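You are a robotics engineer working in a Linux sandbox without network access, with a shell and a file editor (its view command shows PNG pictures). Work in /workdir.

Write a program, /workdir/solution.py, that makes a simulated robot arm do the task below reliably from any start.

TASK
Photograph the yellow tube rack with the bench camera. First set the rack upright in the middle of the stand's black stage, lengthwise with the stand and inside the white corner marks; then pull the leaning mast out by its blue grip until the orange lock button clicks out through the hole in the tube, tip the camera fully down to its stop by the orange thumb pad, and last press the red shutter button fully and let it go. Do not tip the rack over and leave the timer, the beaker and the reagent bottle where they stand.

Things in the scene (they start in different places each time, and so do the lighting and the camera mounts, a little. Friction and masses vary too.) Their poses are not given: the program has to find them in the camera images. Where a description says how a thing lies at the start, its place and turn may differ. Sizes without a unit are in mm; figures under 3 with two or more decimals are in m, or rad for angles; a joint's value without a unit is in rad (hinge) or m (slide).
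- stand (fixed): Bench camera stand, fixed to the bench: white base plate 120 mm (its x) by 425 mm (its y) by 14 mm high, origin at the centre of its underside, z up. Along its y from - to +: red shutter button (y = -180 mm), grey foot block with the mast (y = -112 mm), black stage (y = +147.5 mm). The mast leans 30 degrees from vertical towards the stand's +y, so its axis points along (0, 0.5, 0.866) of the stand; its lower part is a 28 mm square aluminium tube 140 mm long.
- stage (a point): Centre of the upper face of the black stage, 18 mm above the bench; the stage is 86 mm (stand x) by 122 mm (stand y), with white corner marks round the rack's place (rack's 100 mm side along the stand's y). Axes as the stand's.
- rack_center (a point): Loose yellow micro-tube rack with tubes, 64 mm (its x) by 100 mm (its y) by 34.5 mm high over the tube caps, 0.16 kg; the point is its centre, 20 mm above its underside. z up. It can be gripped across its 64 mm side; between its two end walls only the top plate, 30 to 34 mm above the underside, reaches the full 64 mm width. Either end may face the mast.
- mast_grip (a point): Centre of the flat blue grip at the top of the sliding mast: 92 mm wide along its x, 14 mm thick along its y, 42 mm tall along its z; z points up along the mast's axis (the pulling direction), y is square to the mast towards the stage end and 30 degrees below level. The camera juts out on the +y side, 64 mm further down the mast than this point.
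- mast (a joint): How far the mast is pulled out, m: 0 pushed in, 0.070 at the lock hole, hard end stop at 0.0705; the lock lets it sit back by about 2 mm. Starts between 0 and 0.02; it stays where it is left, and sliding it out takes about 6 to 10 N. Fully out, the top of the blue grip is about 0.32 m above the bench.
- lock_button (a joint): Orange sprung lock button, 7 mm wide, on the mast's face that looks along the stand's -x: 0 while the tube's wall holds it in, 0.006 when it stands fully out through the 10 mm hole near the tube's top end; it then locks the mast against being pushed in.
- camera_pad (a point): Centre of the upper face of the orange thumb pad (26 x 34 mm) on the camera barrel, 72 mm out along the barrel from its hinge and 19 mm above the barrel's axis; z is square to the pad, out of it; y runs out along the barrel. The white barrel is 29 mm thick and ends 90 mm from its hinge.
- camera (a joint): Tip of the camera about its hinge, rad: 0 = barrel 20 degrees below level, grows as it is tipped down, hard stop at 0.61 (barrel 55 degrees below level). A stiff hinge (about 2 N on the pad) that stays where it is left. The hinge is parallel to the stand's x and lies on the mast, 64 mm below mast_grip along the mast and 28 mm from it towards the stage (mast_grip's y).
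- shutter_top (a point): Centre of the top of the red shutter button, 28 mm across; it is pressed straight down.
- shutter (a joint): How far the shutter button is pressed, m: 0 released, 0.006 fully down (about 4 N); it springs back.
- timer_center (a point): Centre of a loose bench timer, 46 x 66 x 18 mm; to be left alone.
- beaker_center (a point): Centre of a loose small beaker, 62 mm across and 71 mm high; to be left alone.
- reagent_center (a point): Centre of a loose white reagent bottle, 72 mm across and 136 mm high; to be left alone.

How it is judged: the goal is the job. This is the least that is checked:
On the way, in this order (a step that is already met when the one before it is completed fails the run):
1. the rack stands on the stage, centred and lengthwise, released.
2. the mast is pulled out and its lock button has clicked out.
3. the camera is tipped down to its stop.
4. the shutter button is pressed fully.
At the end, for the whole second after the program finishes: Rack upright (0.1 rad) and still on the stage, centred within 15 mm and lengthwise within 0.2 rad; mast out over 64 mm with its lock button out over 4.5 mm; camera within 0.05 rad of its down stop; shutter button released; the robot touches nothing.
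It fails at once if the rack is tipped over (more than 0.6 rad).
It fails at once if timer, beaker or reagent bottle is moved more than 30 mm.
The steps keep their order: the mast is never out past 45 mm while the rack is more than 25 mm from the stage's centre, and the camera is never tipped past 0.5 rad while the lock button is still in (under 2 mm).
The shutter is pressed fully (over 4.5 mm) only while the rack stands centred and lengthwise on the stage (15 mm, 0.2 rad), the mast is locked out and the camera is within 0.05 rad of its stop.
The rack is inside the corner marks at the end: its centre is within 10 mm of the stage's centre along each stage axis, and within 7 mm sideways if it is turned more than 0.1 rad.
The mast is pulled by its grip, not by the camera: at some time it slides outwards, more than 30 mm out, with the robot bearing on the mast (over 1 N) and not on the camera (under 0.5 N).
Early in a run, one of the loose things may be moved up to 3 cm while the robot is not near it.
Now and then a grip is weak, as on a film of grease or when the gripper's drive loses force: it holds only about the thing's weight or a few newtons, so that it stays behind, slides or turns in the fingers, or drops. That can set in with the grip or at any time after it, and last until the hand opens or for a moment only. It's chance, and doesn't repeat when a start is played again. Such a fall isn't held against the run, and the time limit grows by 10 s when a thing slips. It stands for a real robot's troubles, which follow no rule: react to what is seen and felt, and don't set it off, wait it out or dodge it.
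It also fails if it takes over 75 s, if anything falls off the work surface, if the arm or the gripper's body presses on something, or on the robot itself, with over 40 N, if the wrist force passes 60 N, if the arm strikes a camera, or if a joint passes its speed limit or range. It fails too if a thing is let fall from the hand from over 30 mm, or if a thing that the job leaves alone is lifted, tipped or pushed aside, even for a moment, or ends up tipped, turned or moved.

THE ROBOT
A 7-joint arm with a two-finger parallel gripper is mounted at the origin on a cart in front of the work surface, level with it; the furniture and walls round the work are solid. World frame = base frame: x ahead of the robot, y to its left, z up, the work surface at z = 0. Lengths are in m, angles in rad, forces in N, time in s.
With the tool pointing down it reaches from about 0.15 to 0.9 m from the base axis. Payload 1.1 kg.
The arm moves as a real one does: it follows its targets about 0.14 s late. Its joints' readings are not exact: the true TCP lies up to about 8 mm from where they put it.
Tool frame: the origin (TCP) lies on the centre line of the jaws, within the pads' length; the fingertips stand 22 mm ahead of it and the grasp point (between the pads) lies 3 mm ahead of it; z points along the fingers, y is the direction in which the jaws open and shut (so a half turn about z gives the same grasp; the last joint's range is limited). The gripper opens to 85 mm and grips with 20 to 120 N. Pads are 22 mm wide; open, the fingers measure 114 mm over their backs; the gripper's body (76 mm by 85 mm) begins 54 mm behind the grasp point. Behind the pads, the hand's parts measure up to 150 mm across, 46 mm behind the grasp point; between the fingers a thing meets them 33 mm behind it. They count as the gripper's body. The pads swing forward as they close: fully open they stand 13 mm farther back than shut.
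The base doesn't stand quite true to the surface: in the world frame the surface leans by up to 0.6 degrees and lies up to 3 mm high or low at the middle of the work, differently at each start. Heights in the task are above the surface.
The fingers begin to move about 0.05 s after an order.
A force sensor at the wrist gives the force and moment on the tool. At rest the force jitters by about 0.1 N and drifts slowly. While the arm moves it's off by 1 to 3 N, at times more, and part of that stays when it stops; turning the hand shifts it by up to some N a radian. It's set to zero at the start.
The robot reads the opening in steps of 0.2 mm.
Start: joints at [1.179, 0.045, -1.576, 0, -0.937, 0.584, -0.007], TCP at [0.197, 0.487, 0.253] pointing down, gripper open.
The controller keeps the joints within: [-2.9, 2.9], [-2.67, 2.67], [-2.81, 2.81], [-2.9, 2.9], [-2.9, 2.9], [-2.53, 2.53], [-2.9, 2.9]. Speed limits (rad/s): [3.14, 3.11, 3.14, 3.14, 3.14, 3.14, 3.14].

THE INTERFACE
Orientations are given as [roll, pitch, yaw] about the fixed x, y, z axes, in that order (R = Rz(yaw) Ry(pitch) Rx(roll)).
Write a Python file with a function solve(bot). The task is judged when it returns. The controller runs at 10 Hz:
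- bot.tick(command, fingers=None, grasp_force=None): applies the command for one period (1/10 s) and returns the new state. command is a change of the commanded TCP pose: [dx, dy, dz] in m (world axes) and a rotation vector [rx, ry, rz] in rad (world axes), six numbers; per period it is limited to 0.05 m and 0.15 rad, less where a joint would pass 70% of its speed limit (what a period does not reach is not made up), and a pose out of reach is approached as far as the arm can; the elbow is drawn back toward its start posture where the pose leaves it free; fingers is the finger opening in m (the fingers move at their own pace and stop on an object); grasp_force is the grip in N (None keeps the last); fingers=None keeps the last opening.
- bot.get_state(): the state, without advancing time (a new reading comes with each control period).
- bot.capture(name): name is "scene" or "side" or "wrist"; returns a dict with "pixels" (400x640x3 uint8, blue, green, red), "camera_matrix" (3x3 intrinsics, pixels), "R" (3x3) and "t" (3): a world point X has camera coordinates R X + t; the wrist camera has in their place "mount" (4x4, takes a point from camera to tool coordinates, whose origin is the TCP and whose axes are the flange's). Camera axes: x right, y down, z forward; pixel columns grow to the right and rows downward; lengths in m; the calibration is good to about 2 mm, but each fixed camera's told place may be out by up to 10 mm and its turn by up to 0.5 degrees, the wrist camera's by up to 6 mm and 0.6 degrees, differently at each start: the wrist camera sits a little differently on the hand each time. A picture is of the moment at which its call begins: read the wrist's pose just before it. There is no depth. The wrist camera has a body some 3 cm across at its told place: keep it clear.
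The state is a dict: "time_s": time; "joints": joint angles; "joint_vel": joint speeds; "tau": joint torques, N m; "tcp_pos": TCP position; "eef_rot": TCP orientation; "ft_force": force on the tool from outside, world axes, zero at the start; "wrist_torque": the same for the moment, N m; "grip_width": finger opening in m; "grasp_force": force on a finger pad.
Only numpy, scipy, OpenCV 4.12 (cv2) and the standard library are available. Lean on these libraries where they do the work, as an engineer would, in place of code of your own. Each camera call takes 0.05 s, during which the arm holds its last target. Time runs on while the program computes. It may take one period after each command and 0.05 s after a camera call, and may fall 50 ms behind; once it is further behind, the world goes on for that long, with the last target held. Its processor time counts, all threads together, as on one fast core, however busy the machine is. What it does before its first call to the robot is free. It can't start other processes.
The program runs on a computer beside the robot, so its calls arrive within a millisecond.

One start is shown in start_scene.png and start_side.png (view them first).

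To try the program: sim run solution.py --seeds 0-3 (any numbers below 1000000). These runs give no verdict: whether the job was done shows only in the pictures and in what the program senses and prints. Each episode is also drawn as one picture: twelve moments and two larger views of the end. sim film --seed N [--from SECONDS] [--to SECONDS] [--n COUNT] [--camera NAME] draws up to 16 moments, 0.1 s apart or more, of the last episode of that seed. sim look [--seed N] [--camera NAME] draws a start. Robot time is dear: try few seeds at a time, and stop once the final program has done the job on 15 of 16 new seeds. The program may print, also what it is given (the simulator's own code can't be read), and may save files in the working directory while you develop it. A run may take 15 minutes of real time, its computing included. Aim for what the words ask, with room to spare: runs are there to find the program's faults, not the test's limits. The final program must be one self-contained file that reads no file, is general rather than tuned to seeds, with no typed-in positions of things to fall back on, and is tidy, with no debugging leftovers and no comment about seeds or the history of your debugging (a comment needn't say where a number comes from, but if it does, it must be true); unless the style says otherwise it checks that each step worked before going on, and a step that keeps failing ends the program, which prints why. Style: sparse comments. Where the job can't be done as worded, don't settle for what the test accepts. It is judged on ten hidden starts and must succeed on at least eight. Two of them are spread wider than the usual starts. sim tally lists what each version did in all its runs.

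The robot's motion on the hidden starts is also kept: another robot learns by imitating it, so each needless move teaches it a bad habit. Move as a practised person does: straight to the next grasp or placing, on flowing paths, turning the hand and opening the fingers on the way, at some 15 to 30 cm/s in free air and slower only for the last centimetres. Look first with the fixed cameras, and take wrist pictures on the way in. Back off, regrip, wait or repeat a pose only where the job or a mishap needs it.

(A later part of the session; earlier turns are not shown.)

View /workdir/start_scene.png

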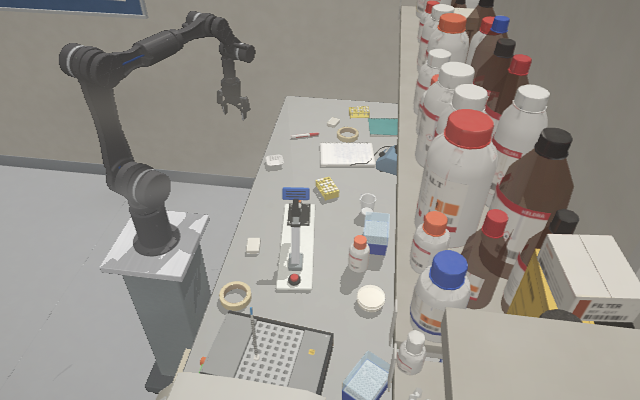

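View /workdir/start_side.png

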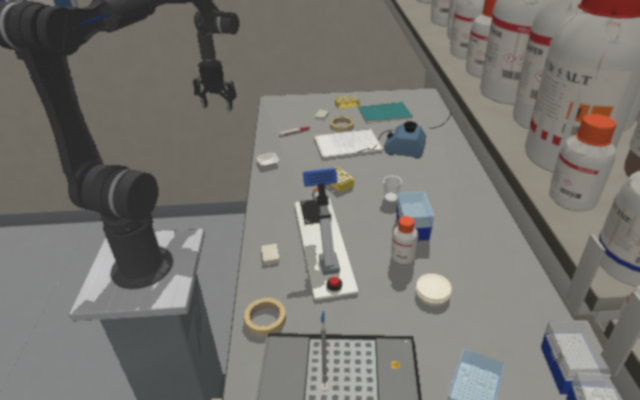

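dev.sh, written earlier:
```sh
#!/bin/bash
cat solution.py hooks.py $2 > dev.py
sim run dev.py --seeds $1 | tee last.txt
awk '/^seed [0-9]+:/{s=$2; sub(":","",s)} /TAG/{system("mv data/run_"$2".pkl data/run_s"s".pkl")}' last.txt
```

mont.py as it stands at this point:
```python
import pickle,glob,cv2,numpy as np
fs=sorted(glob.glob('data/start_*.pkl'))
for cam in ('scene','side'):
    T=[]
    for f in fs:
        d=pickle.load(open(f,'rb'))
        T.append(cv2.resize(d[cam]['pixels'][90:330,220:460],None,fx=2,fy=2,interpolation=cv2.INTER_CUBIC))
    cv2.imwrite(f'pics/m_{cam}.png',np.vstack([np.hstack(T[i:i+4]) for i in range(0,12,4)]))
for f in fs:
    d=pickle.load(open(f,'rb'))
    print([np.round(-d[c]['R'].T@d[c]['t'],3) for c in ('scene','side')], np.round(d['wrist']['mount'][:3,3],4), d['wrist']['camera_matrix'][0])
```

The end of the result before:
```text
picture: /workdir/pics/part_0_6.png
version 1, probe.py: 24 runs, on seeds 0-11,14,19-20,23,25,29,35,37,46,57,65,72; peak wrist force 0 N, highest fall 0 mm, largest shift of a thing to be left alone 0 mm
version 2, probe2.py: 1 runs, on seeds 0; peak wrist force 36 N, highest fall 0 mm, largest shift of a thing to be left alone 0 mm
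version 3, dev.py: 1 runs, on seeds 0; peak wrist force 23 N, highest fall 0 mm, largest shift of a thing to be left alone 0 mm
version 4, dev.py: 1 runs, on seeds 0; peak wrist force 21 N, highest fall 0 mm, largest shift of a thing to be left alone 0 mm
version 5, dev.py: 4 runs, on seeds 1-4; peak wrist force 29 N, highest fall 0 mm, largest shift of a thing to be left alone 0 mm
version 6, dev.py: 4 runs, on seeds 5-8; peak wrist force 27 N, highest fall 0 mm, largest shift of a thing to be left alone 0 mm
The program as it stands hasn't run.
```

```bash
cd /workdir; cat > clr.py <<'E'
import pickle,sys,glob,numpy as np,solution as S
from scipy.spatial.transform import Rotation as Rot
from scipy.spatial import ConvexHull
def dense(s):
    i,j=np.triu_indices(len(s),1);t=np.linspace(0,1,9)[:,None,None];return (s[i]*t+s[j]*(1-t)).reshape(-1,3)
def dist(A,B):
    f=lambda a,b:(lambda e:(dense(b)@e[:,:3].T+e[:,3]).max(1).min())(ConvexHull(a).equations)
    return max(f(A,B),f(B,A))
def hand(w):
    tip=S.fingertip(w);i=w/2
    fing=S.box((-.011,i,tip-.04),(.011,i+.0145,tip))
    link=np.vstack([S.box((-.014,i,tip-.05),(.014,i+.032,tip-.04)),S.box((-.02,0,-.1),(.02,.066+i*.2,-.07))])
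    return dict(f1=fing,f2=fing*[1,-1,1],l1=link,l2=link*[1,-1,1],body=S.box((-.04,-.043,-.25),(.04,.043,-.051)),cam=S.box((.06,-.045,-.14),(.1,-.005,-.1)))
for s in sys.argv[1:]:
    L=pickle.load(open(f'data/run_s{s}.pkl','rb'));lk=L['looks'];best={}
    first=[l for l in lk if 'grip' in l['ok']][0]['stand'];last=lk[-1]['stand']
    for k,(st,c,f,n) in enumerate(L['ticks']):
        ph=[x for x in('pick_rack','carry_rack','let_go_of_rack','pull_mast','extend_mast','tip_camera','press_shutter','push_button') if x in n]
        if not ph or 'feel' in n and ph[0]!='carry_rack' or ph[0]=='pull_mast':continue
        ph=ph[0];x=first.copy()
        if ph in('tip_camera','press_shutter','push_button'):x[6]=.0685
        if ph=='press_shutter':x[7]=.61
        if ph=='extend_mast' and 'open' in n:continue
        sd=S.Stand(x);A=Rot.from_euler('xyz',st['eef_rot']).as_matrix()
        for hn,h in hand(st['grip_width']).items():
            H=st['tcp_pos']+h@A.T
            for p in('barrel','mast','grip'):
                if hn[0]=='f' and (ph in('extend_mast','tip_camera') and p!='barrel' and False or ph=='tip_camera' and p=='barrel'):continue
                B=sd.solid(p) if p!='grip' else sd.grip+S.box((-.046,-.007,-.021),(.046,.007,.021))@sd.mast_axes.T
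                if np.linalg.norm(B.mean(0)-H.mean(0))>.25:continue
                d=dist(H,B);key=(ph,hn[0]=='f')
                if d<best.get(key,(9,))[0]:best[key]=(d,hn,p,st['time_s'])
    print(s,'; '.join(f"{k[0][:5]} {v[0]*1e3:.0f} {v[1]}-{v[2]}@{v[3]:.1f}" for k,v in best.items() if v[0]<.04))
E
python3 clr.py 2 3 5 6 7 8; for s in 14 29 37 57; do ./dev.sh $s-$s | grep -v -e drawn -e TAG -e '^1 run' -e printed; done; python3 clr.py 14 29 37 57
```

```text
2 carry 36 body-barrel@5.1; let_g 29 body-barrel@6.6; exten 15 f1-grip@8.8; exten 21 l1-grip@9.1; tip_c 9 f1-grip@12.4; tip_c 2 l2-barrel@15.2; press 21 f1-barrel@15.6; press 14 l2-mast@19.4
3 carry 19 body-barrel@5.9; let_g 31 body-barrel@8.1; exten 15 f2-grip@10.6; exten 21 l2-grip@10.7; tip_c 10 f2-grip@13.9; tip_c 8 l2-barrel@16.8; press 18 f1-barrel@17.1; press 15 l2-mast@20.9
5 carry 28 body-barrel@5.1; let_g 29 body-barrel@7.0; exten 14 f1-grip@9.2; exten 22 l2-grip@9.4; tip_c 10 f2-grip@12.6; tip_c -4 l2-barrel@15.6; press 18 f1-barrel@15.9; press 15 l2-mast@19.8
6 carry 34 body-barrel@6.0; let_g 26 body-barrel@7.2; exten 14 f1-grip@9.4; exten 21 l1-grip@9.7; tip_c 10 f1-grip@12.8; tip_c -5 l2-barrel@15.9; press 18 f1-barrel@16.3; press 15 l2-mast@20.1
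7 carry 36 body-barrel@5.0; let_g 30 body-barrel@6.5; exten 14 f1-grip@8.7; exten 21 l1-grip@9.0; tip_c 10 f2-grip@12.3; tip_c -3 l2-barrel@15.2; press 19 f1-barrel@15.6; press 14 l2-mast@19.4
8 carry 24 body-barrel@5.9; let_g 28 body-barrel@7.7; exten 15 f1-grip@10.2; exten 21 l1-grip@10.2; tip_c 8 f1-grip@13.4; tip_c -4 l2-barrel@16.2; press 17 f2-grip@17.2; press 13 l2-mast@20.4
seed 14: ran (21.85 s)
  peaks (forces smoothed over 0.04 s; joint_speed as a share of its limit): {'wrist_N': 31.35, 'joint_speed': 0.4}
      feel t=6.5 carry_rack True free=0.0 went=5.6 F=13.1
      placed True [ 0.3  0.8 32.4] -0.007
      feel t=11.8 pull_mast True free=54.2 went=62.8 F=30.9
      feel t=12.4 pull_mast True free=4.0 went=2.6 F=14.3
      feel t=15.8 tip_camera True free=37.9 went=46.9 F=10.1
      feel t=19.9 push_button True free=22.0 went=28.8 F=17.2
    Rack placed, mast locked, camera down, shutter pressed.
seed 29: ran (20.75 s)
  peaks (forces smoothed over 0.04 s; joint_speed as a share of its limit): {'wrist_N': 21.31, 'joint_speed': 0.4}
      feel t=5.3 carry_rack True free=0.0 went=4.9 F=8.5
      placed True [ 0.6  1.  34.2] -0.0
      feel t=10.8 pull_mast True free=41.1 went=53.1 F=19.7
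      feel t=11.3 pull_mast True free=4.0 went=2.6 F=16.4
      feel t=14.7 tip_camera True free=42.1 went=52.1 F=11.2
      feel t=18.8 push_button True free=22.0 went=29.7 F=9.7
    Rack placed, mast locked, camera down, shutter pressed.
seed 37: ran (21.55 s)
  peaks (forces smoothed over 0.04 s; joint_speed as a share of its limit): {'wrist_N': 29.43, 'joint_speed': 0.41}
      feel t=6.2 carry_rack True free=0.0 went=5.0 F=5.4
      placed True [ 0.8  0.4 32.1] 0.003
      feel t=11.4 pull_mast True free=53.0 went=61.8 F=24.1
      feel t=12.2 pull_mast True free=4.0 went=2.7 F=19.6
      feel t=15.3 tip_camera True free=40.0 went=48.1 F=9.2
      feel t=19.6 push_button True free=22.0 went=31.3 F=17.1
    Rack placed, mast locked, camera down, shutter pressed.
seed 57: ran (22.25 s)
  peaks (forces smoothed over 0.04 s; joint_speed as a share of its limit): {'wrist_N': 27.13, 'joint_speed': 0.4}
      feel t=6.7 carry_rack True free=0.0 went=4.6 F=5.6
      placed True [ 2.   0.1 32.6] -0.008
      feel t=12.2 pull_mast True free=56.3 went=65.1 F=26.8
      feel t=12.8 pull_mast True free=4.0 went=2.6 F=14.9
      feel t=16.2 tip_camera True free=38.6 went=47.4 F=9.4
      feel t=20.2 push_button True free=22.0 went=29.6 F=10.2
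    Rack placed, mast locked, camera down, shutter pressed.
14 carry 33 body-barrel@5.7; let_g 28 body-barrel@7.2; exten 15 f2-grip@9.6; exten 21 l2-grip@9.7; tip_c 10 f2-grip@12.9; tip_c 3 l2-barrel@15.9; press 18 f1-barrel@16.2; press 16 l2-mast@19.9
29 carry 24 body-barrel@4.4; let_g 25 body-barrel@6.0; exten 15 f2-grip@8.6; exten 20 l2-grip@8.6; tip_c 9 f1-grip@11.7; tip_c 2 l2-barrel@14.8; press 22 f1-barrel@15.2; press 15 l2-mast@18.9
37 carry 34 body-barrel@5.5; let_g 29 body-barrel@7.0; exten 15 f2-grip@9.2; exten 21 l1-grip@9.4; tip_c 9 f1-grip@12.8; tip_c 2 l2-barrel@15.4; press 17 f2-grip@16.4; press 14 l2-mast@19.6
57 carry 23 body-barrel@6.1; let_g 29 body-barrel@7.2; exten 15 f2-grip@9.6; exten 21 l2-grip@9.8; tip_c 9 f2-grip@13.3; tip_c 3 l2-barrel@16.3; press 17 f1-barrel@16.6; press 15 l2-mast@20.4
```

```bash
cd /workdir; python3 show.py 29 lp; python3 show.py 29 t | awk '$1+0<5.6 || ($1+0>8.5 && $1+0<11.5)'
```

View /workdir/pics/f.png

```text
0  0.45 ('rack', 'stage') ['rack', 'stage'] [ 0.4859  0.0715 -0.0002 -0.0004 -0.0004 -0.1041  0.01    0.05  ] [3.1 3.6 3.3 7. ] [ 0.3667  0.3247  0.0296 -0.0053 -0.0033  0.033 ]
1  0.80 ('rack', 'stage') ['rack', 'stage'] [ 0.4878  0.0683 -0.0045 -0.0033  0.0018 -0.1066  0.01    0.05  ] [2.7 3.1 3.1 7. ] [ 0.3678  0.3224  0.0272 -0.0035 -0.0024  0.036 ]
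2  1.15 ('rack', 'stage') ['rack', 'stage'] [ 0.4885  0.0657 -0.0069 -0.0062  0.0025 -0.1092  0.01    0.05  ] [2.5 2.7 2.9 7. ] [ 0.3675  0.3206  0.026  -0.0035 -0.0042  0.0364]
3  1.40 ('rack',) ['rack'] [ 0.4885  0.0657 -0.0069 -0.0062  0.0025 -0.1092  0.01    0.05  ] [2.8 2.9 3.1 7. ] [ 0.3669  0.3202  0.0249 -0.0024 -0.0043  0.0341]
4  1.65 ('rack',) ['rack'] [ 0.4885  0.0657 -0.0069 -0.0062  0.0025 -0.1092  0.01    0.05  ] [2.9 3.1 3.2 7. ] [ 0.3655  0.3209  0.0238 -0.002   0.0018  0.0279]
5  2.70 ('rack', 'stage') ['rack'] [ 0.4885  0.0657 -0.0069 -0.0062  0.0025 -0.1092  0.01    0.05  ] [3.2 3.3 3.4 7. ] [ 0.3664  0.3217  0.0254 -0.014   0.0032  0.0288]
6  3.15 ('rack', 'stage') ['rack'] [ 0.4885  0.0657 -0.0069 -0.0062  0.0025 -0.1092  0.01    0.05  ] [3.3 3.4 3.5 7. ] [ 0.366   0.3196  0.0494 -0.0185  0.0048  0.0297]
7  3.60 ('rack', 'stage') ['rack', 'stage'] [ 0.487   0.0623 -0.0082 -0.0093  0.0002 -0.1131  0.01    0.05  ] [3.2 2.5 3.1 7. ] [ 0.4038  0.2928  0.0737 -0.0087  0.0032 -0.0101]
8  4.05 ('rack', 'stage') ['rack', 'stage'] [ 0.4835  0.0644 -0.0068 -0.0088  0.0006 -0.1125  0.01    0.05  ] [2.2 1.6 3.2 7. ] [ 0.4728  0.2367  0.0685 -0.0113  0.0074 -0.0772]
9  4.40 ('rack', 'stage') ['rack', 'stage'] [ 0.4813  0.0671 -0.0048 -0.0121  0.0018 -0.1174  0.01    0.05  ] [0.8 0.6 1.5 7. ] [ 0.5013  0.2107  0.0625 -0.0234  0.0068 -0.1111]
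10  6.05 ('rack', 'stage') ['rack', 'stage'] [ 0.4809  0.0674 -0.0044 -0.0124  0.0023 -0.1185  0.01    0.05  ] [0.7 0.7 1.5 7. ] [ 0.4992  0.2154  0.0459 -0.0071  0.0037 -0.1186]
11  6.40 ('grip', 'pad', 'stage') ['stage'] [ 0.4805  0.067  -0.0043 -0.0131  0.0027 -0.1219  0.01    0.05  ] [0.8 0.7 1.6 7. ] 
12  6.75 ('grip', 'pad', 'stage') ['pad', 'stage'] [ 0.4808  0.0664 -0.0038 -0.0166  0.0016 -0.1238  0.0231  0.1015] [0.8 0.7 1.8 3.2] 
13  7.10 ('grip', 'pad', 'stage') ['pad', 'stage'] [ 0.4808  0.0662 -0.0049 -0.0162  0.0012 -0.1245  0.0234  0.0912] [0.8 0.7 1.8 2.6] 
14  7.45 ('grip', 'pad', 'stage') ['grip', 'pad', 'stage'] [ 0.4807  0.0657 -0.0066 -0.016   0.0023 -0.125   0.023   0.0786] [0.8 0.6 1.7 1.9] 
15  7.70 ('grip', 'pad') ['grip', 'pad'] [ 0.4808  0.0652 -0.0068 -0.0149  0.0007 -0.1258  0.0224  0.0789] [0.9 0.9 1.7 1.8] 
16 11.65 ('pad', 'grip') ['pad', 'grip'] [ 0.481   0.0661 -0.006  -0.0201  0.0036 -0.1238  0.0712  0.0629] [1.  1.1 1.7 1.8] 
17 12.10 ('pad', 'grip') ['pad', 'grip'] [ 0.4807  0.0666 -0.0058 -0.0209  0.0054 -0.1225  0.0714  0.0646] [1.1 1.1 1.7 1.8] 
18 12.55 ('pad', 'grip') ['pad', 'grip'] [ 0.4812  0.0672 -0.0053 -0.0213  0.0053 -0.1216  0.0717  0.072 ] [1.1 1.3 1.7 1.7] 
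19 14.80 ('pad',) ['pad'] [ 0.4814  0.0664 -0.0055 -0.0207  0.0058 -0.1214  0.0718  0.6195] [1.3 1.5 1.9 1.7] 
20 16.95 ('shutter',) ['shutter'] [ 0.4803  0.0686 -0.0052 -0.0203  0.0064 -0.123   0.0715  0.6225] [1.5 1.  2.9 1.7] 
21 17.20 ('shutter',) ['shutter'] [ 0.4803  0.0695 -0.0048 -0.0207  0.0068 -0.123   0.0713  0.623 ] [1.5 0.8 2.7 1.7] 
 0.25 [-333.5  373.3  264.1] v= 0.0 rot=0.01 [-0.   0.1 -0. ] 85.1 0 move pick_rack place_rack
 0.35 [-331.4  372.8  264.1] v= 2.2 rot=0.02 [-0.6  0.   0.7] 85.1 0 move pick_rack place_rack
 0.45 [-323.6  368.7  260.8] v= 9.4 rot=0.04 [-0.1  0.1  0.6] 85.1 0 move pick_rack place_rack
 0.60 [-306.4  356.9  251.1] v=15.3 rot=0.05 [-0.6  0.6  0.6] 85.1 0 move pick_rack place_rack
 0.70 [-291.9  347.1  242.4] v=19.5 rot=0.05 [0.2 0.  0.9] 85.1 0 move pick_rack place_rack
 0.80 [-273.8  333.8  230.4] v=25.5 rot=0.05 [-0.1  0.5  0.5] 85.1 0 move pick_rack place_rack
 0.95 [-250.8  315.7  214.3] v=22.3 rot=0.05 [-1.8  0.7 -0.8] 85.1 0 move pick_rack place_rack
 1.05 [-235.1  305.2  204.4] v=21.3 rot=0.05 [-1.1  0.2 -0.3] 85.1 0 move pick_rack place_rack
 1.15 [-216.3  291.6  192. ] v=26.3 rot=0.05 [-1.   0.6  0.3] 85.1 0 move pick_rack place_rack
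 1.30 [-192.6  273.2  175.4] v=22.8 rot=0.05 [-0.9  0.6 -0.4] 85.1 0 move pick_rack place_rack
 1.40 [-176.9  262.5  164.9] v=21.7 rot=0.04 [-1.8 -0.1  0.3] 85.1 0 move pick_rack place_rack
 1.55 [-157.2  246.6  147. ] v=20.7 rot=0.02 [-1.4  1.3 -0.4] 85.1 0 move pick_rack place_rack
 1.65 [-148.4  241.2  133.5] v=17.0 rot=0.01 [-0.3  0.6 -1.1] 85.1 0 move pick_rack place_rack
 1.80 [-144.   234.6  107.9] v=17.8 rot=0.00 [-0.8 -0.1 -0.1] 85.1 0 move pick_rack place_rack
 1.90 [-143.4  234.9   91.9] v=16.1 rot=0.00 [-1.2  0.3 -0.2] 85.1 0 move pick_rack place_rack
 2.00 [-143.8  234.6   74.1] v=17.7 rot=0.00 [-0.7  0.6 -0.8] 85.1 0 move pick_rack place_rack
 2.10 [-144.4  234.2   58.2] v=15.9 rot=0.00 [-0.9  0.7 -1. ] 85.1 0 finish pick_rack place_rack
 2.20 [-144.7  234.2   45.9] v=12.3 rot=0.00 [-1.2  0.5 -1. ] 85.1 0 finish pick_rack place_rack
 2.30 [-144.7  234.4   38.1] v= 7.8 rot=0.00 [-1.1  0.3 -1.6] 85.1 0 finish pick_rack place_rack
 2.40 [-144.6  234.6   34.6] v= 3.4 rot=0.00 [-1.5  0.4 -1.2] 79.5 0 close pick_rack place_rack
 2.50 [-144.5  234.9   34.1] v= 0.6 rot=0.00 [-6.4 -1.1  1.1] 65.8 0 close pick_rack place_rack
 2.60 [-144.1  235.1   34.4] v= 0.5 rot=0.00 [-4.4  1.6 19.6] 62.7 46 close pick_rack place_rack
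 2.70 [-144.1  235.1   34.3] v= 0.0 rot=0.00 [-4.4  1.6 19.4] 62.7 46 move carry_rack place_rack
 2.85 [-144.1  235.1   34.5] v= 0.1 rot=0.00 [-3.3  1.2  4.5] 62.7 48 move carry_rack place_rack
 2.95 [-144.6  234.2   36.8] v= 2.5 rot=0.00 [-1.2  0.3 -2.8] 62.5 49 move carry_rack place_rack
 3.05 [-145.8  231.5   45.2] v= 8.9 rot=0.00 [-2.4 -0.4 -3. ] 62.5 49 move carry_rack place_rack
 3.15 [-144.3  232.5   58.4] v=13.3 rot=0.00 [-1.3  0.1 -2.2] 62.5 49 move carry_rack place_rack
 3.30 [-140.9  233.3   73.2] v=10.2 rot=0.01 [-2.3  1.2 -2.1] 62.5 49 move carry_rack place_rack
 3.40 [-134.1  228.4   77.6] v= 9.5 rot=0.01 [-2.3  0.5 -2.6] 62.5 49 move carry_rack place_rack
 3.50 [-120.5  220.6   81.1] v=16.0 rot=0.02 [-2.6  0.4 -1.8] 62.5 49 move carry_rack place_rack
 3.60 [-103.6  210.    82.3] v=20.0 rot=0.02 [-1.5  0.6 -1.2] 62.5 49 move carry_rack place_rack
 3.75 [-80.2 195.2  80.8] v=18.5 rot=0.02 [-1.8  1.1 -2.2] 62.5 49 move carry_rack place_rack
 3.85 [-65.2 186.2  79.4] v=17.5 rot=0.02 [-0.6  1.2 -2.4] 62.5 49 move carry_rack place_rack
 3.95 [-47.  175.   78.2] v=21.5 rot=0.02 [-1.5  0.  -3.2] 62.5 49 move carry_rack place_rack
 4.05 [-28.5 163.   76.7] v=22.1 rot=0.02 [-0.2  0.6 -2.5] 62.5 49 move carry_rack place_rack
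 4.20 [ -8.4 149.2  74.5] v=16.3 rot=0.01 [ 0.1  0.4 -1.7] 62.5 49 move carry_rack place_rack
 4.30 [ -0.9 144.   72.7] v= 9.3 rot=0.00 [-0.4  0.3 -1.7] 62.5 49 move carry_rack place_rack
 4.40 [  3.2 140.8  70.2] v= 5.7 rot=0.00 [-0.3 -0.3 -2.2] 62.5 49 move carry_rack place_rack
 4.55 [  3.7 140.5  67. ] v= 2.2 rot=0.00 [-1.3  0.  -2.6] 62.5 49 carry_rack place_rack
 4.65 [  4.7 141.8  64.9] v= 2.7 rot=0.00 [-0.9  0.1 -2.5] 62.5 49 move feel feel
 4.75 [  3.8 143.2  61.7] v= 3.6 rot=0.00 [-0.7 -0.4 -2.7] 62.5 49 move feel feel
 4.85 [  1.9 144.2  58.6] v= 3.8 rot=0.00 [-1.1  0.1 -2.4] 62.5 49 move feel feel
 4.95 [  1.  145.   56.6] v= 2.3 rot=0.00 [-0.8 -0.1 -2.1] 62.5 49 move feel feel
 5.05 [  0.7 145.2  55.2] v= 1.4 rot=0.00 [-0.7  0.2 -2.4] 62.5 49 move feel feel
 5.15 [  0.6 145.2  54. ] v= 1.2 rot=0.00 [-0.7  0.1 -2.5] 62.5 49 move feel feel
 5.25 [  0.5 145.2  52.8] v= 1.2 rot=0.00 [-0.6  0.6 -2.6] 62.5 49 move feel feel
 5.35 [  0.6 145.   51.9] v= 0.9 rot=0.00 [-2.6 -0.1  6. ] 62.5 50 move feel feel
 5.45 [  0.9 145.3  51.3] v= 0.7 rot=0.00 [-0.3  0.7 -0.3] 68.3 0 open let_go_of_rack place_rack
 5.55 [  0.7 145.3  50.4] v= 1.0 rot=0.00 [-0.5 -0.1 -0.9] 81.8 0 open let_go_of_rack place_rack
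 8.55 [ -0.9  14.  260.8] v= 7.1 rot=0.00 [ 0.4 -6.5  1.2] 44.9 0 finish extend_mast
 8.65 [ -0.6  12.5 258.1] v= 3.1 rot=0.00 [ 0.9 -6.4  0.6] 39.1 0 close pull_mast extend_mast
 8.75 [ -0.3  12.3 257.6] v= 0.6 rot=0.00 [ 0.9 -6.6  1.3] 24.2 0 close pull_mast extend_mast
 8.85 [ -0.2  14.  256.5] v= 2.0 rot=0.00 [ 0.3 -2.3  0.9] 13.5 45 close pull_mast extend_mast
 8.95 [ -0.2  13.9 256.5] v= 0.1 rot=0.00 [-0.9 -0.8 -1.8] 13.5 45 move feel feel
 9.05 [ -0.1  13.9 256.5] v= 0.0 rot=0.00 [-0.9 -0.6 -1.6] 13.5 45 move feel feel
 9.15 [ -0.2  14.5 257.5] v= 1.1 rot=0.00 [ 2.2 -3.9 -9.6] 13.5 44 move feel feel
 9.25 [ -0.1  17.9 263.5] v= 6.9 rot=0.00 [ -0.9   1.2 -11.8] 13.5 44 move feel feel
 9.35 [ -0.1  22.3 271.4] v= 9.1 rot=0.00 [ -2.4   2.3 -12.1] 13.5 44 move feel feel
 9.45 [ -0.1  26.6 279. ] v= 8.7 rot=0.00 [ -1.8   1.6 -11.4] 13.5 44 move feel feel
 9.55 [ -0.1  30.2 285.4] v= 7.4 rot=0.00 [ -2.    2.  -12.3] 13.5 45 move feel feel
 9.65 [ -0.1  32.8 290. ] v= 5.3 rot=0.00 [ -1.2   0.6 -10.9] 13.5 45 move feel feel
 9.75 [ -0.1  34.4 292.8] v= 3.2 rot=0.00 [ -0.7   0.5 -10.4] 13.5 45 move feel feel
 9.85 [ -0.1  35.3 294.2] v= 1.6 rot=0.00 [ 0.1 -1.1 -9.8] 13.5 45 move feel feel
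 9.95 [ -0.1  35.9 295.3] v= 1.2 rot=0.00 [ 1.1 -1.9 -9.3] 13.5 45 move feel feel
10.05 [ -0.2  36.6 296.4] v= 1.4 rot=0.00 [ 2.1 -3.7 -8.4] 13.5 45 move feel feel
10.15 [ -0.1  37.3 297.5] v= 1.3 rot=0.00 [ 3.4 -5.2 -7.6] 13.5 44 move feel feel
10.25 [ -0.1  37.9 298.6] v= 1.2 rot=0.00 [ 3.2 -6.3 -6.7] 13.5 44 move feel feel
10.35 [ -0.2  38.5 299.5] v= 1.1 rot=0.00 [ 3.3 -7.5 -6. ] 13.5 45 move feel feel
10.45 [ -0.2  39.1 300.6] v= 1.3 rot=0.00 [ 3.  -7.3 -4.4] 13.5 45 move feel feel
10.55 [ -0.1  39.7 301.7] v= 1.2 rot=0.00 [ 3.2 -7.9 -4.4] 13.5 45 move feel feel
10.65 [ -0.2  39.8 301.7] v= 0.1 rot=0.00 [  4.7 -12.7 -12.2] 13.5 43 move feel feel
10.75 [ -0.2  39.8 301.8] v= 0.1 rot=0.00 [  5.7 -14.8 -16.8] 13.5 43 move feel feel
10.85 [ -0.2  39.8 301.8] v= 0.0 rot=0.00 [  5.5 -14.  -15.1] 13.5 43 move feel feel
10.95 [ -0.2  39.7 301.8] v= 0.1 rot=0.00 [  5.6 -14.1 -15.6] 13.5 43 move feel feel
11.05 [ -0.2  39.8 301.8] v= 0.1 rot=0.00 [  6.  -11.4 -10. ] 13.5 44 move feel feel
11.15 [ -0.1  39.7 301.7] v= 0.1 rot=0.00 [ 2.6 -6.8  3. ] 13.5 45 move feel feel
11.25 [ -0.2  38.8 300. ] v= 1.9 rot=0.00 [ 1.5 -9.1  3.9] 13.5 46 move feel feel
11.35 [ -0.1  38.5 299.5] v= 0.6 rot=0.00 [-2.7 -0.2 16.4] 13.5 48 move feel feel
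11.45 [ -0.   38.2 298.8] v= 0.8 rot=0.00 [ 1.4 -6.8  1.2] 19.3 0 open extend_mast
```

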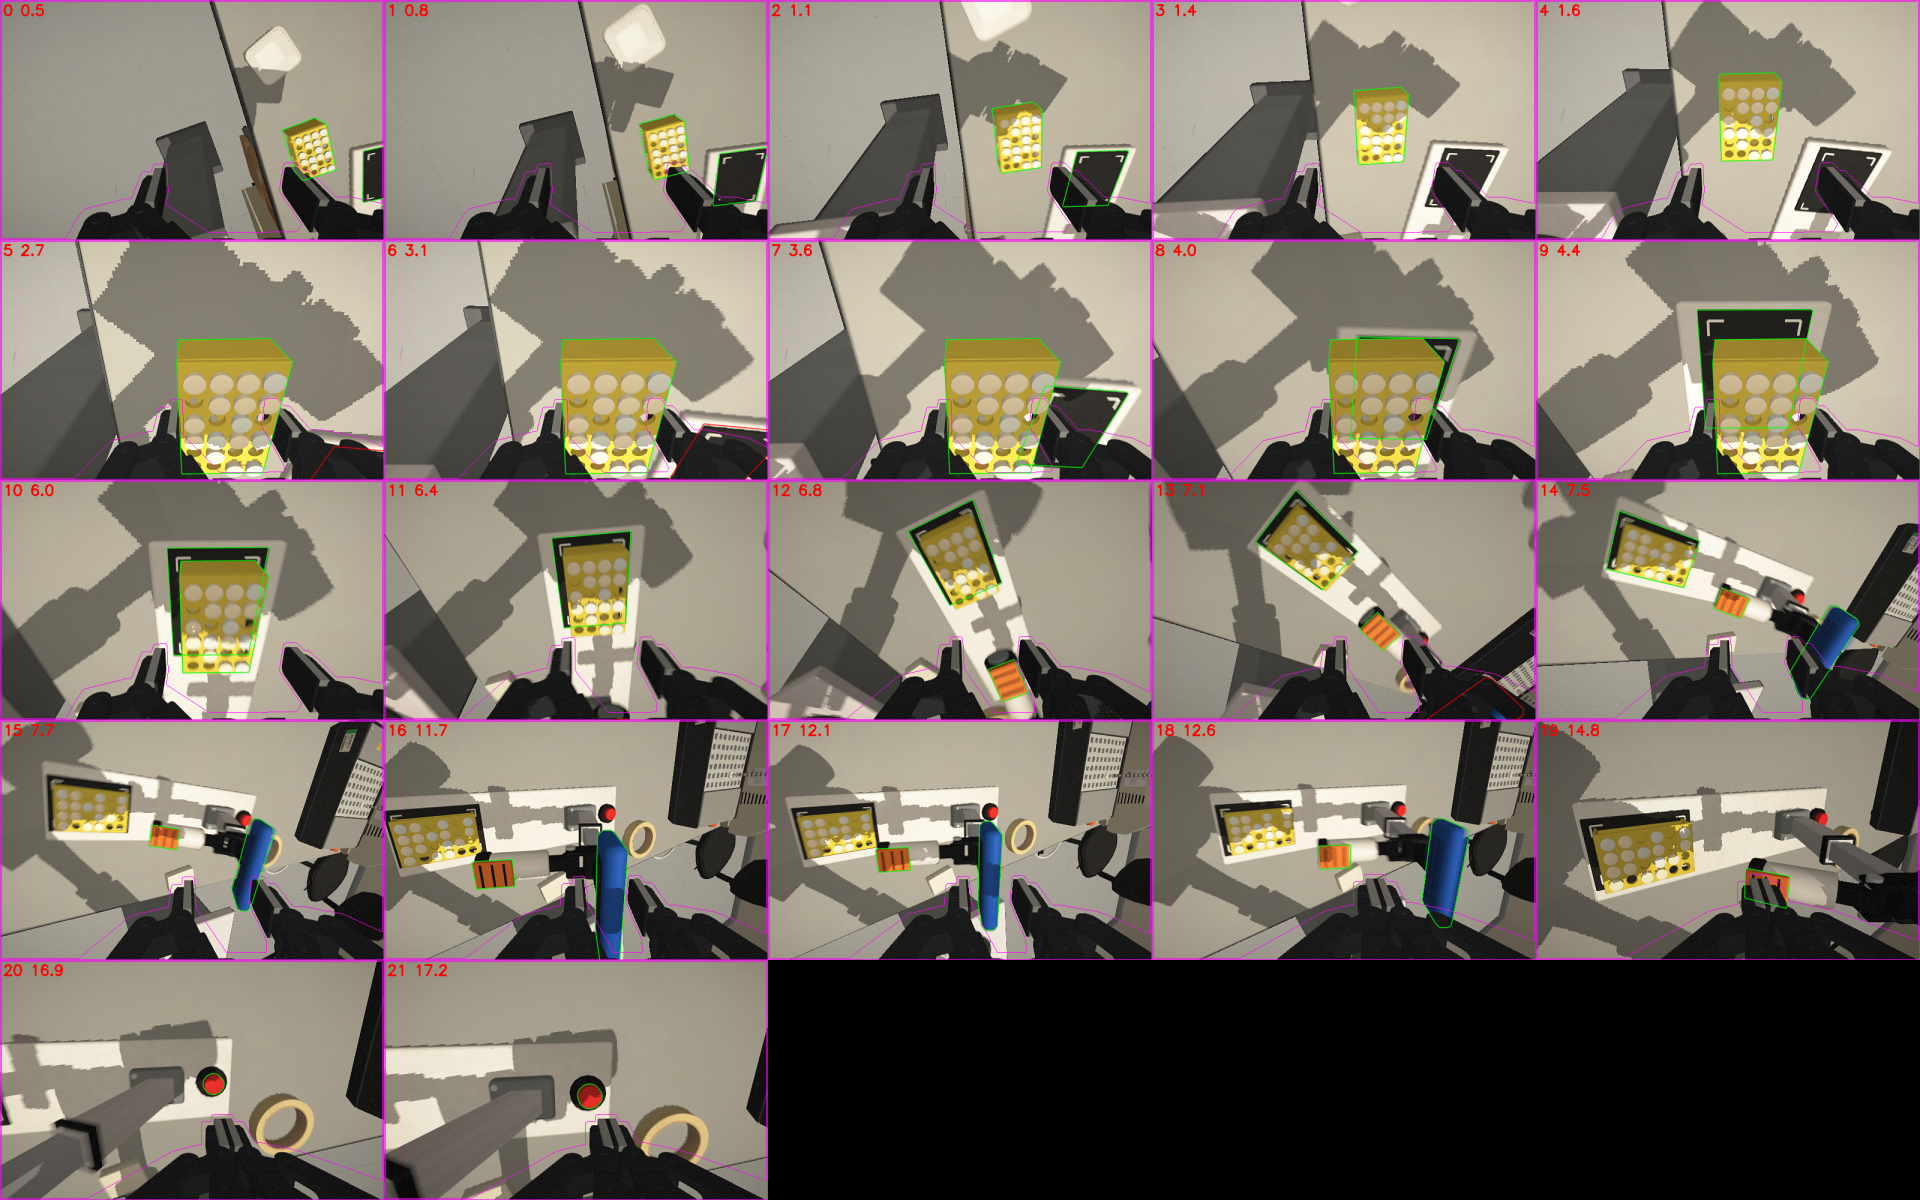

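```bash
cd /workdir; for s in $(seq 76 330); do f=$(sim look --seed $s | sed 's/picture: //'); mv $f looks/$s.png; done
cat > bk.py <<'E'
import pickle,glob,cv2,numpy as np,solution as S
D=[pickle.load(open(f,'rb'))['scene'] for f in sorted(glob.glob('data/start_*.pkl'))]
ref=D[3];sift=cv2.SIFT_create();k0,d0=sift.detectAndCompute(ref['pixels'][:,200:400],None)
xs,ys=np.meshgrid(np.arange(.6,.86,.003),np.arange(.08,.5,.003));G=np.c_[xs.ravel(),ys.ravel()]
a=np.linspace(0,2*np.pi,24,endpoint=False);ring=np.c_[np.cos(a),np.sin(a)]
def samp(v,img,r,z):
    P=np.c_[(G[:,None]+r*ring).reshape(-1,2),np.full(len(G)*24,z)];uv=v.project(P).astype('f').reshape(-1,24,2)
    return cv2.remap(img,uv,None,cv2.INTER_LINEAR)
out=[];T={}
for s in range(12,331):
    im=cv2.imread(f'looks/{s}.png');v=S.View(im,ref['camera_matrix'],ref['R'],ref['t'])
    try: st=S.survey_stand([v]);r=S.survey_rack([v],st)
    except S.StepFailed as e: print(s,e);continue
    g=cv2.cvtColor(im,cv2.COLOR_BGR2GRAY).astype('f')
    rim=np.minimum(samp(v,g,.03,.071)-np.maximum(samp(v,g,.04,.071),samp(v,g,.02,.071)),15).clip(-5).mean(1)
    disc=np.minimum(samp(v,g,.012,.003)-samp(v,g,.033,.003),25).clip(-5).mean(1)
    b=G[np.argmax(rim+.25*disc)];p,q=r[:2],st.point(S.STAGE)[:2];t=np.clip((b-p)@(q-p)/((q-p)@(q-p)),0,1)
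    rel=(r[:3]-st.pose[:3])@st.axes
    out.append((np.linalg.norm(b-p-t*(q-p)),s,np.linalg.norm(b-p),np.linalg.norm(b-q),t,*rel[:2],*st.state[[0,1,5]]))
    cv2.circle(im,tuple(v.project(np.array([[*b,.071]]))[0].round().astype(int)),2,(0,0,255),-1)
    cv2.line(im,*[tuple(v.project(np.array([[*x,.03]]))[0].round().astype(int)) for x in(p,q)],(0,255,0))
    t=cv2.resize(im[125:315,235:405],None,fx=1.8,fy=1.8,interpolation=cv2.INTER_CUBIC);cv2.putText(t,str(s),(2,14),0,.5,(0,0,255));T[s]=t
np.set_printoptions(precision=3,suppress=True,linewidth=200)
O=np.array(sorted(out));print(O[:14]);N=O[np.argsort(O[:,6])][:8];print(N);print(O.min(0),O.max(0))
sel=[T[int(s)] for s in list(O[:12,1])+list(N[:6,1])]
cv2.imwrite('pics/f.png',np.vstack([np.hstack(sel[i:i+6]) for i in(0,6,12)]))
np.save('data/O.npy',O)
E
python3 bk.py
```

View /workdir/pics/f.png

```text
12 the rack is not in view of the fixed cameras
37 the rack is not in view of the fixed cameras
48 the stand is not in view of the fixed cameras
60 the rack is not in view of the fixed cameras
61 the rack is not in view of the fixed cameras
76 the rack is not in view of the fixed cameras
80 the rack is not in view of the fixed cameras
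105 the rack is not in view of the fixed cameras
135 the stand is not in view of the fixed cameras
151 the rack is not in view of the fixed cameras
157 the rack is not in view of the fixed cameras
169 the rack is not in view of the fixed cameras
181 the stand is not in view of the fixed cameras
191 the stand is not in view of the fixed cameras
192 the stand is not in view of the fixed cameras
253 the stand is not in view of the fixed cameras
261 the rack is not in view of the fixed cameras
263 the stand is not in view of the fixed cameras
265 the rack is not in view of the fixed cameras
311 the rack is not in view of the fixed cameras
319 the stand is not in view of the fixed cameras
324 the rack is not in view of the fixed cameras
[[  0.103  14.      0.103   0.256   0.      0.166   0.219   0.491   0.058   0.252]
 [  0.107 315.      0.107   0.278   0.      0.186   0.162   0.476   0.081   0.19 ]
 [  0.11  326.      0.115   0.31    0.111   0.205   0.402   0.526  -0.071   0.262]
 [  0.114 255.      0.114   0.268   0.      0.152   0.326   0.515  -0.081   0.096]
 [  0.114 234.      0.116   0.239   0.09    0.      0.378   0.588  -0.052  -0.049]
 [  0.115 205.      0.151   0.154   0.489  -0.024   0.345   0.573   0.013  -0.105]
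 [  0.115 136.      0.143   0.189   0.363   0.023   0.381   0.571   0.007   0.036]
 [  0.12  249.      0.248   0.121   0.94   -0.105   0.353   0.584   0.08   -0.14 ]
 [  0.121 209.      0.229   0.147   0.699  -0.172   0.365   0.606   0.004  -0.199]
 [  0.121  79.      0.233   0.215   0.528  -0.177   0.479   0.587  -0.073  -0.181]
 [  0.122 119.      0.194   0.13    0.768  -0.065   0.333   0.615   0.043  -0.101]
 [  0.123 237.      0.123   0.25    0.      0.189   0.234   0.496   0.04    0.204]
 [  0.125 194.      0.187   0.191   0.491  -0.      0.431   0.602  -0.008   0.085]
 [  0.126 177.      0.293   0.195   0.639  -0.015   0.56    0.574  -0.095   0.055]]
[[  0.164 281.      0.318   0.164   1.     -0.154   0.151   0.566   0.141   0.048]
 [  0.107 315.      0.107   0.278   0.      0.186   0.162   0.476   0.081   0.19 ]
 [  0.164  65.      0.311   0.164   1.     -0.143   0.182   0.593   0.115  -0.039]
 [  0.168 291.      0.267   0.168   1.     -0.141   0.191   0.63    0.024  -0.136]
 [  0.149  28.      0.376   0.149   1.     -0.246   0.192   0.612   0.086  -0.129]
 [  0.148  96.      0.33    0.148   1.     -0.182   0.216   0.629   0.138   0.085]
 [  0.146  87.      0.311   0.146   1.     -0.165   0.217   0.633   0.089  -0.024]
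 [  0.103  14.      0.103   0.256   0.      0.166   0.219   0.491   0.058   0.252]]
[ 0.103 13.     0.103  0.121  0.    -0.26   0.151  0.441 -0.121 -0.221] [  0.322 330.      0.437   0.399   1.      0.212   0.565   0.659   0.177   0.361]
```

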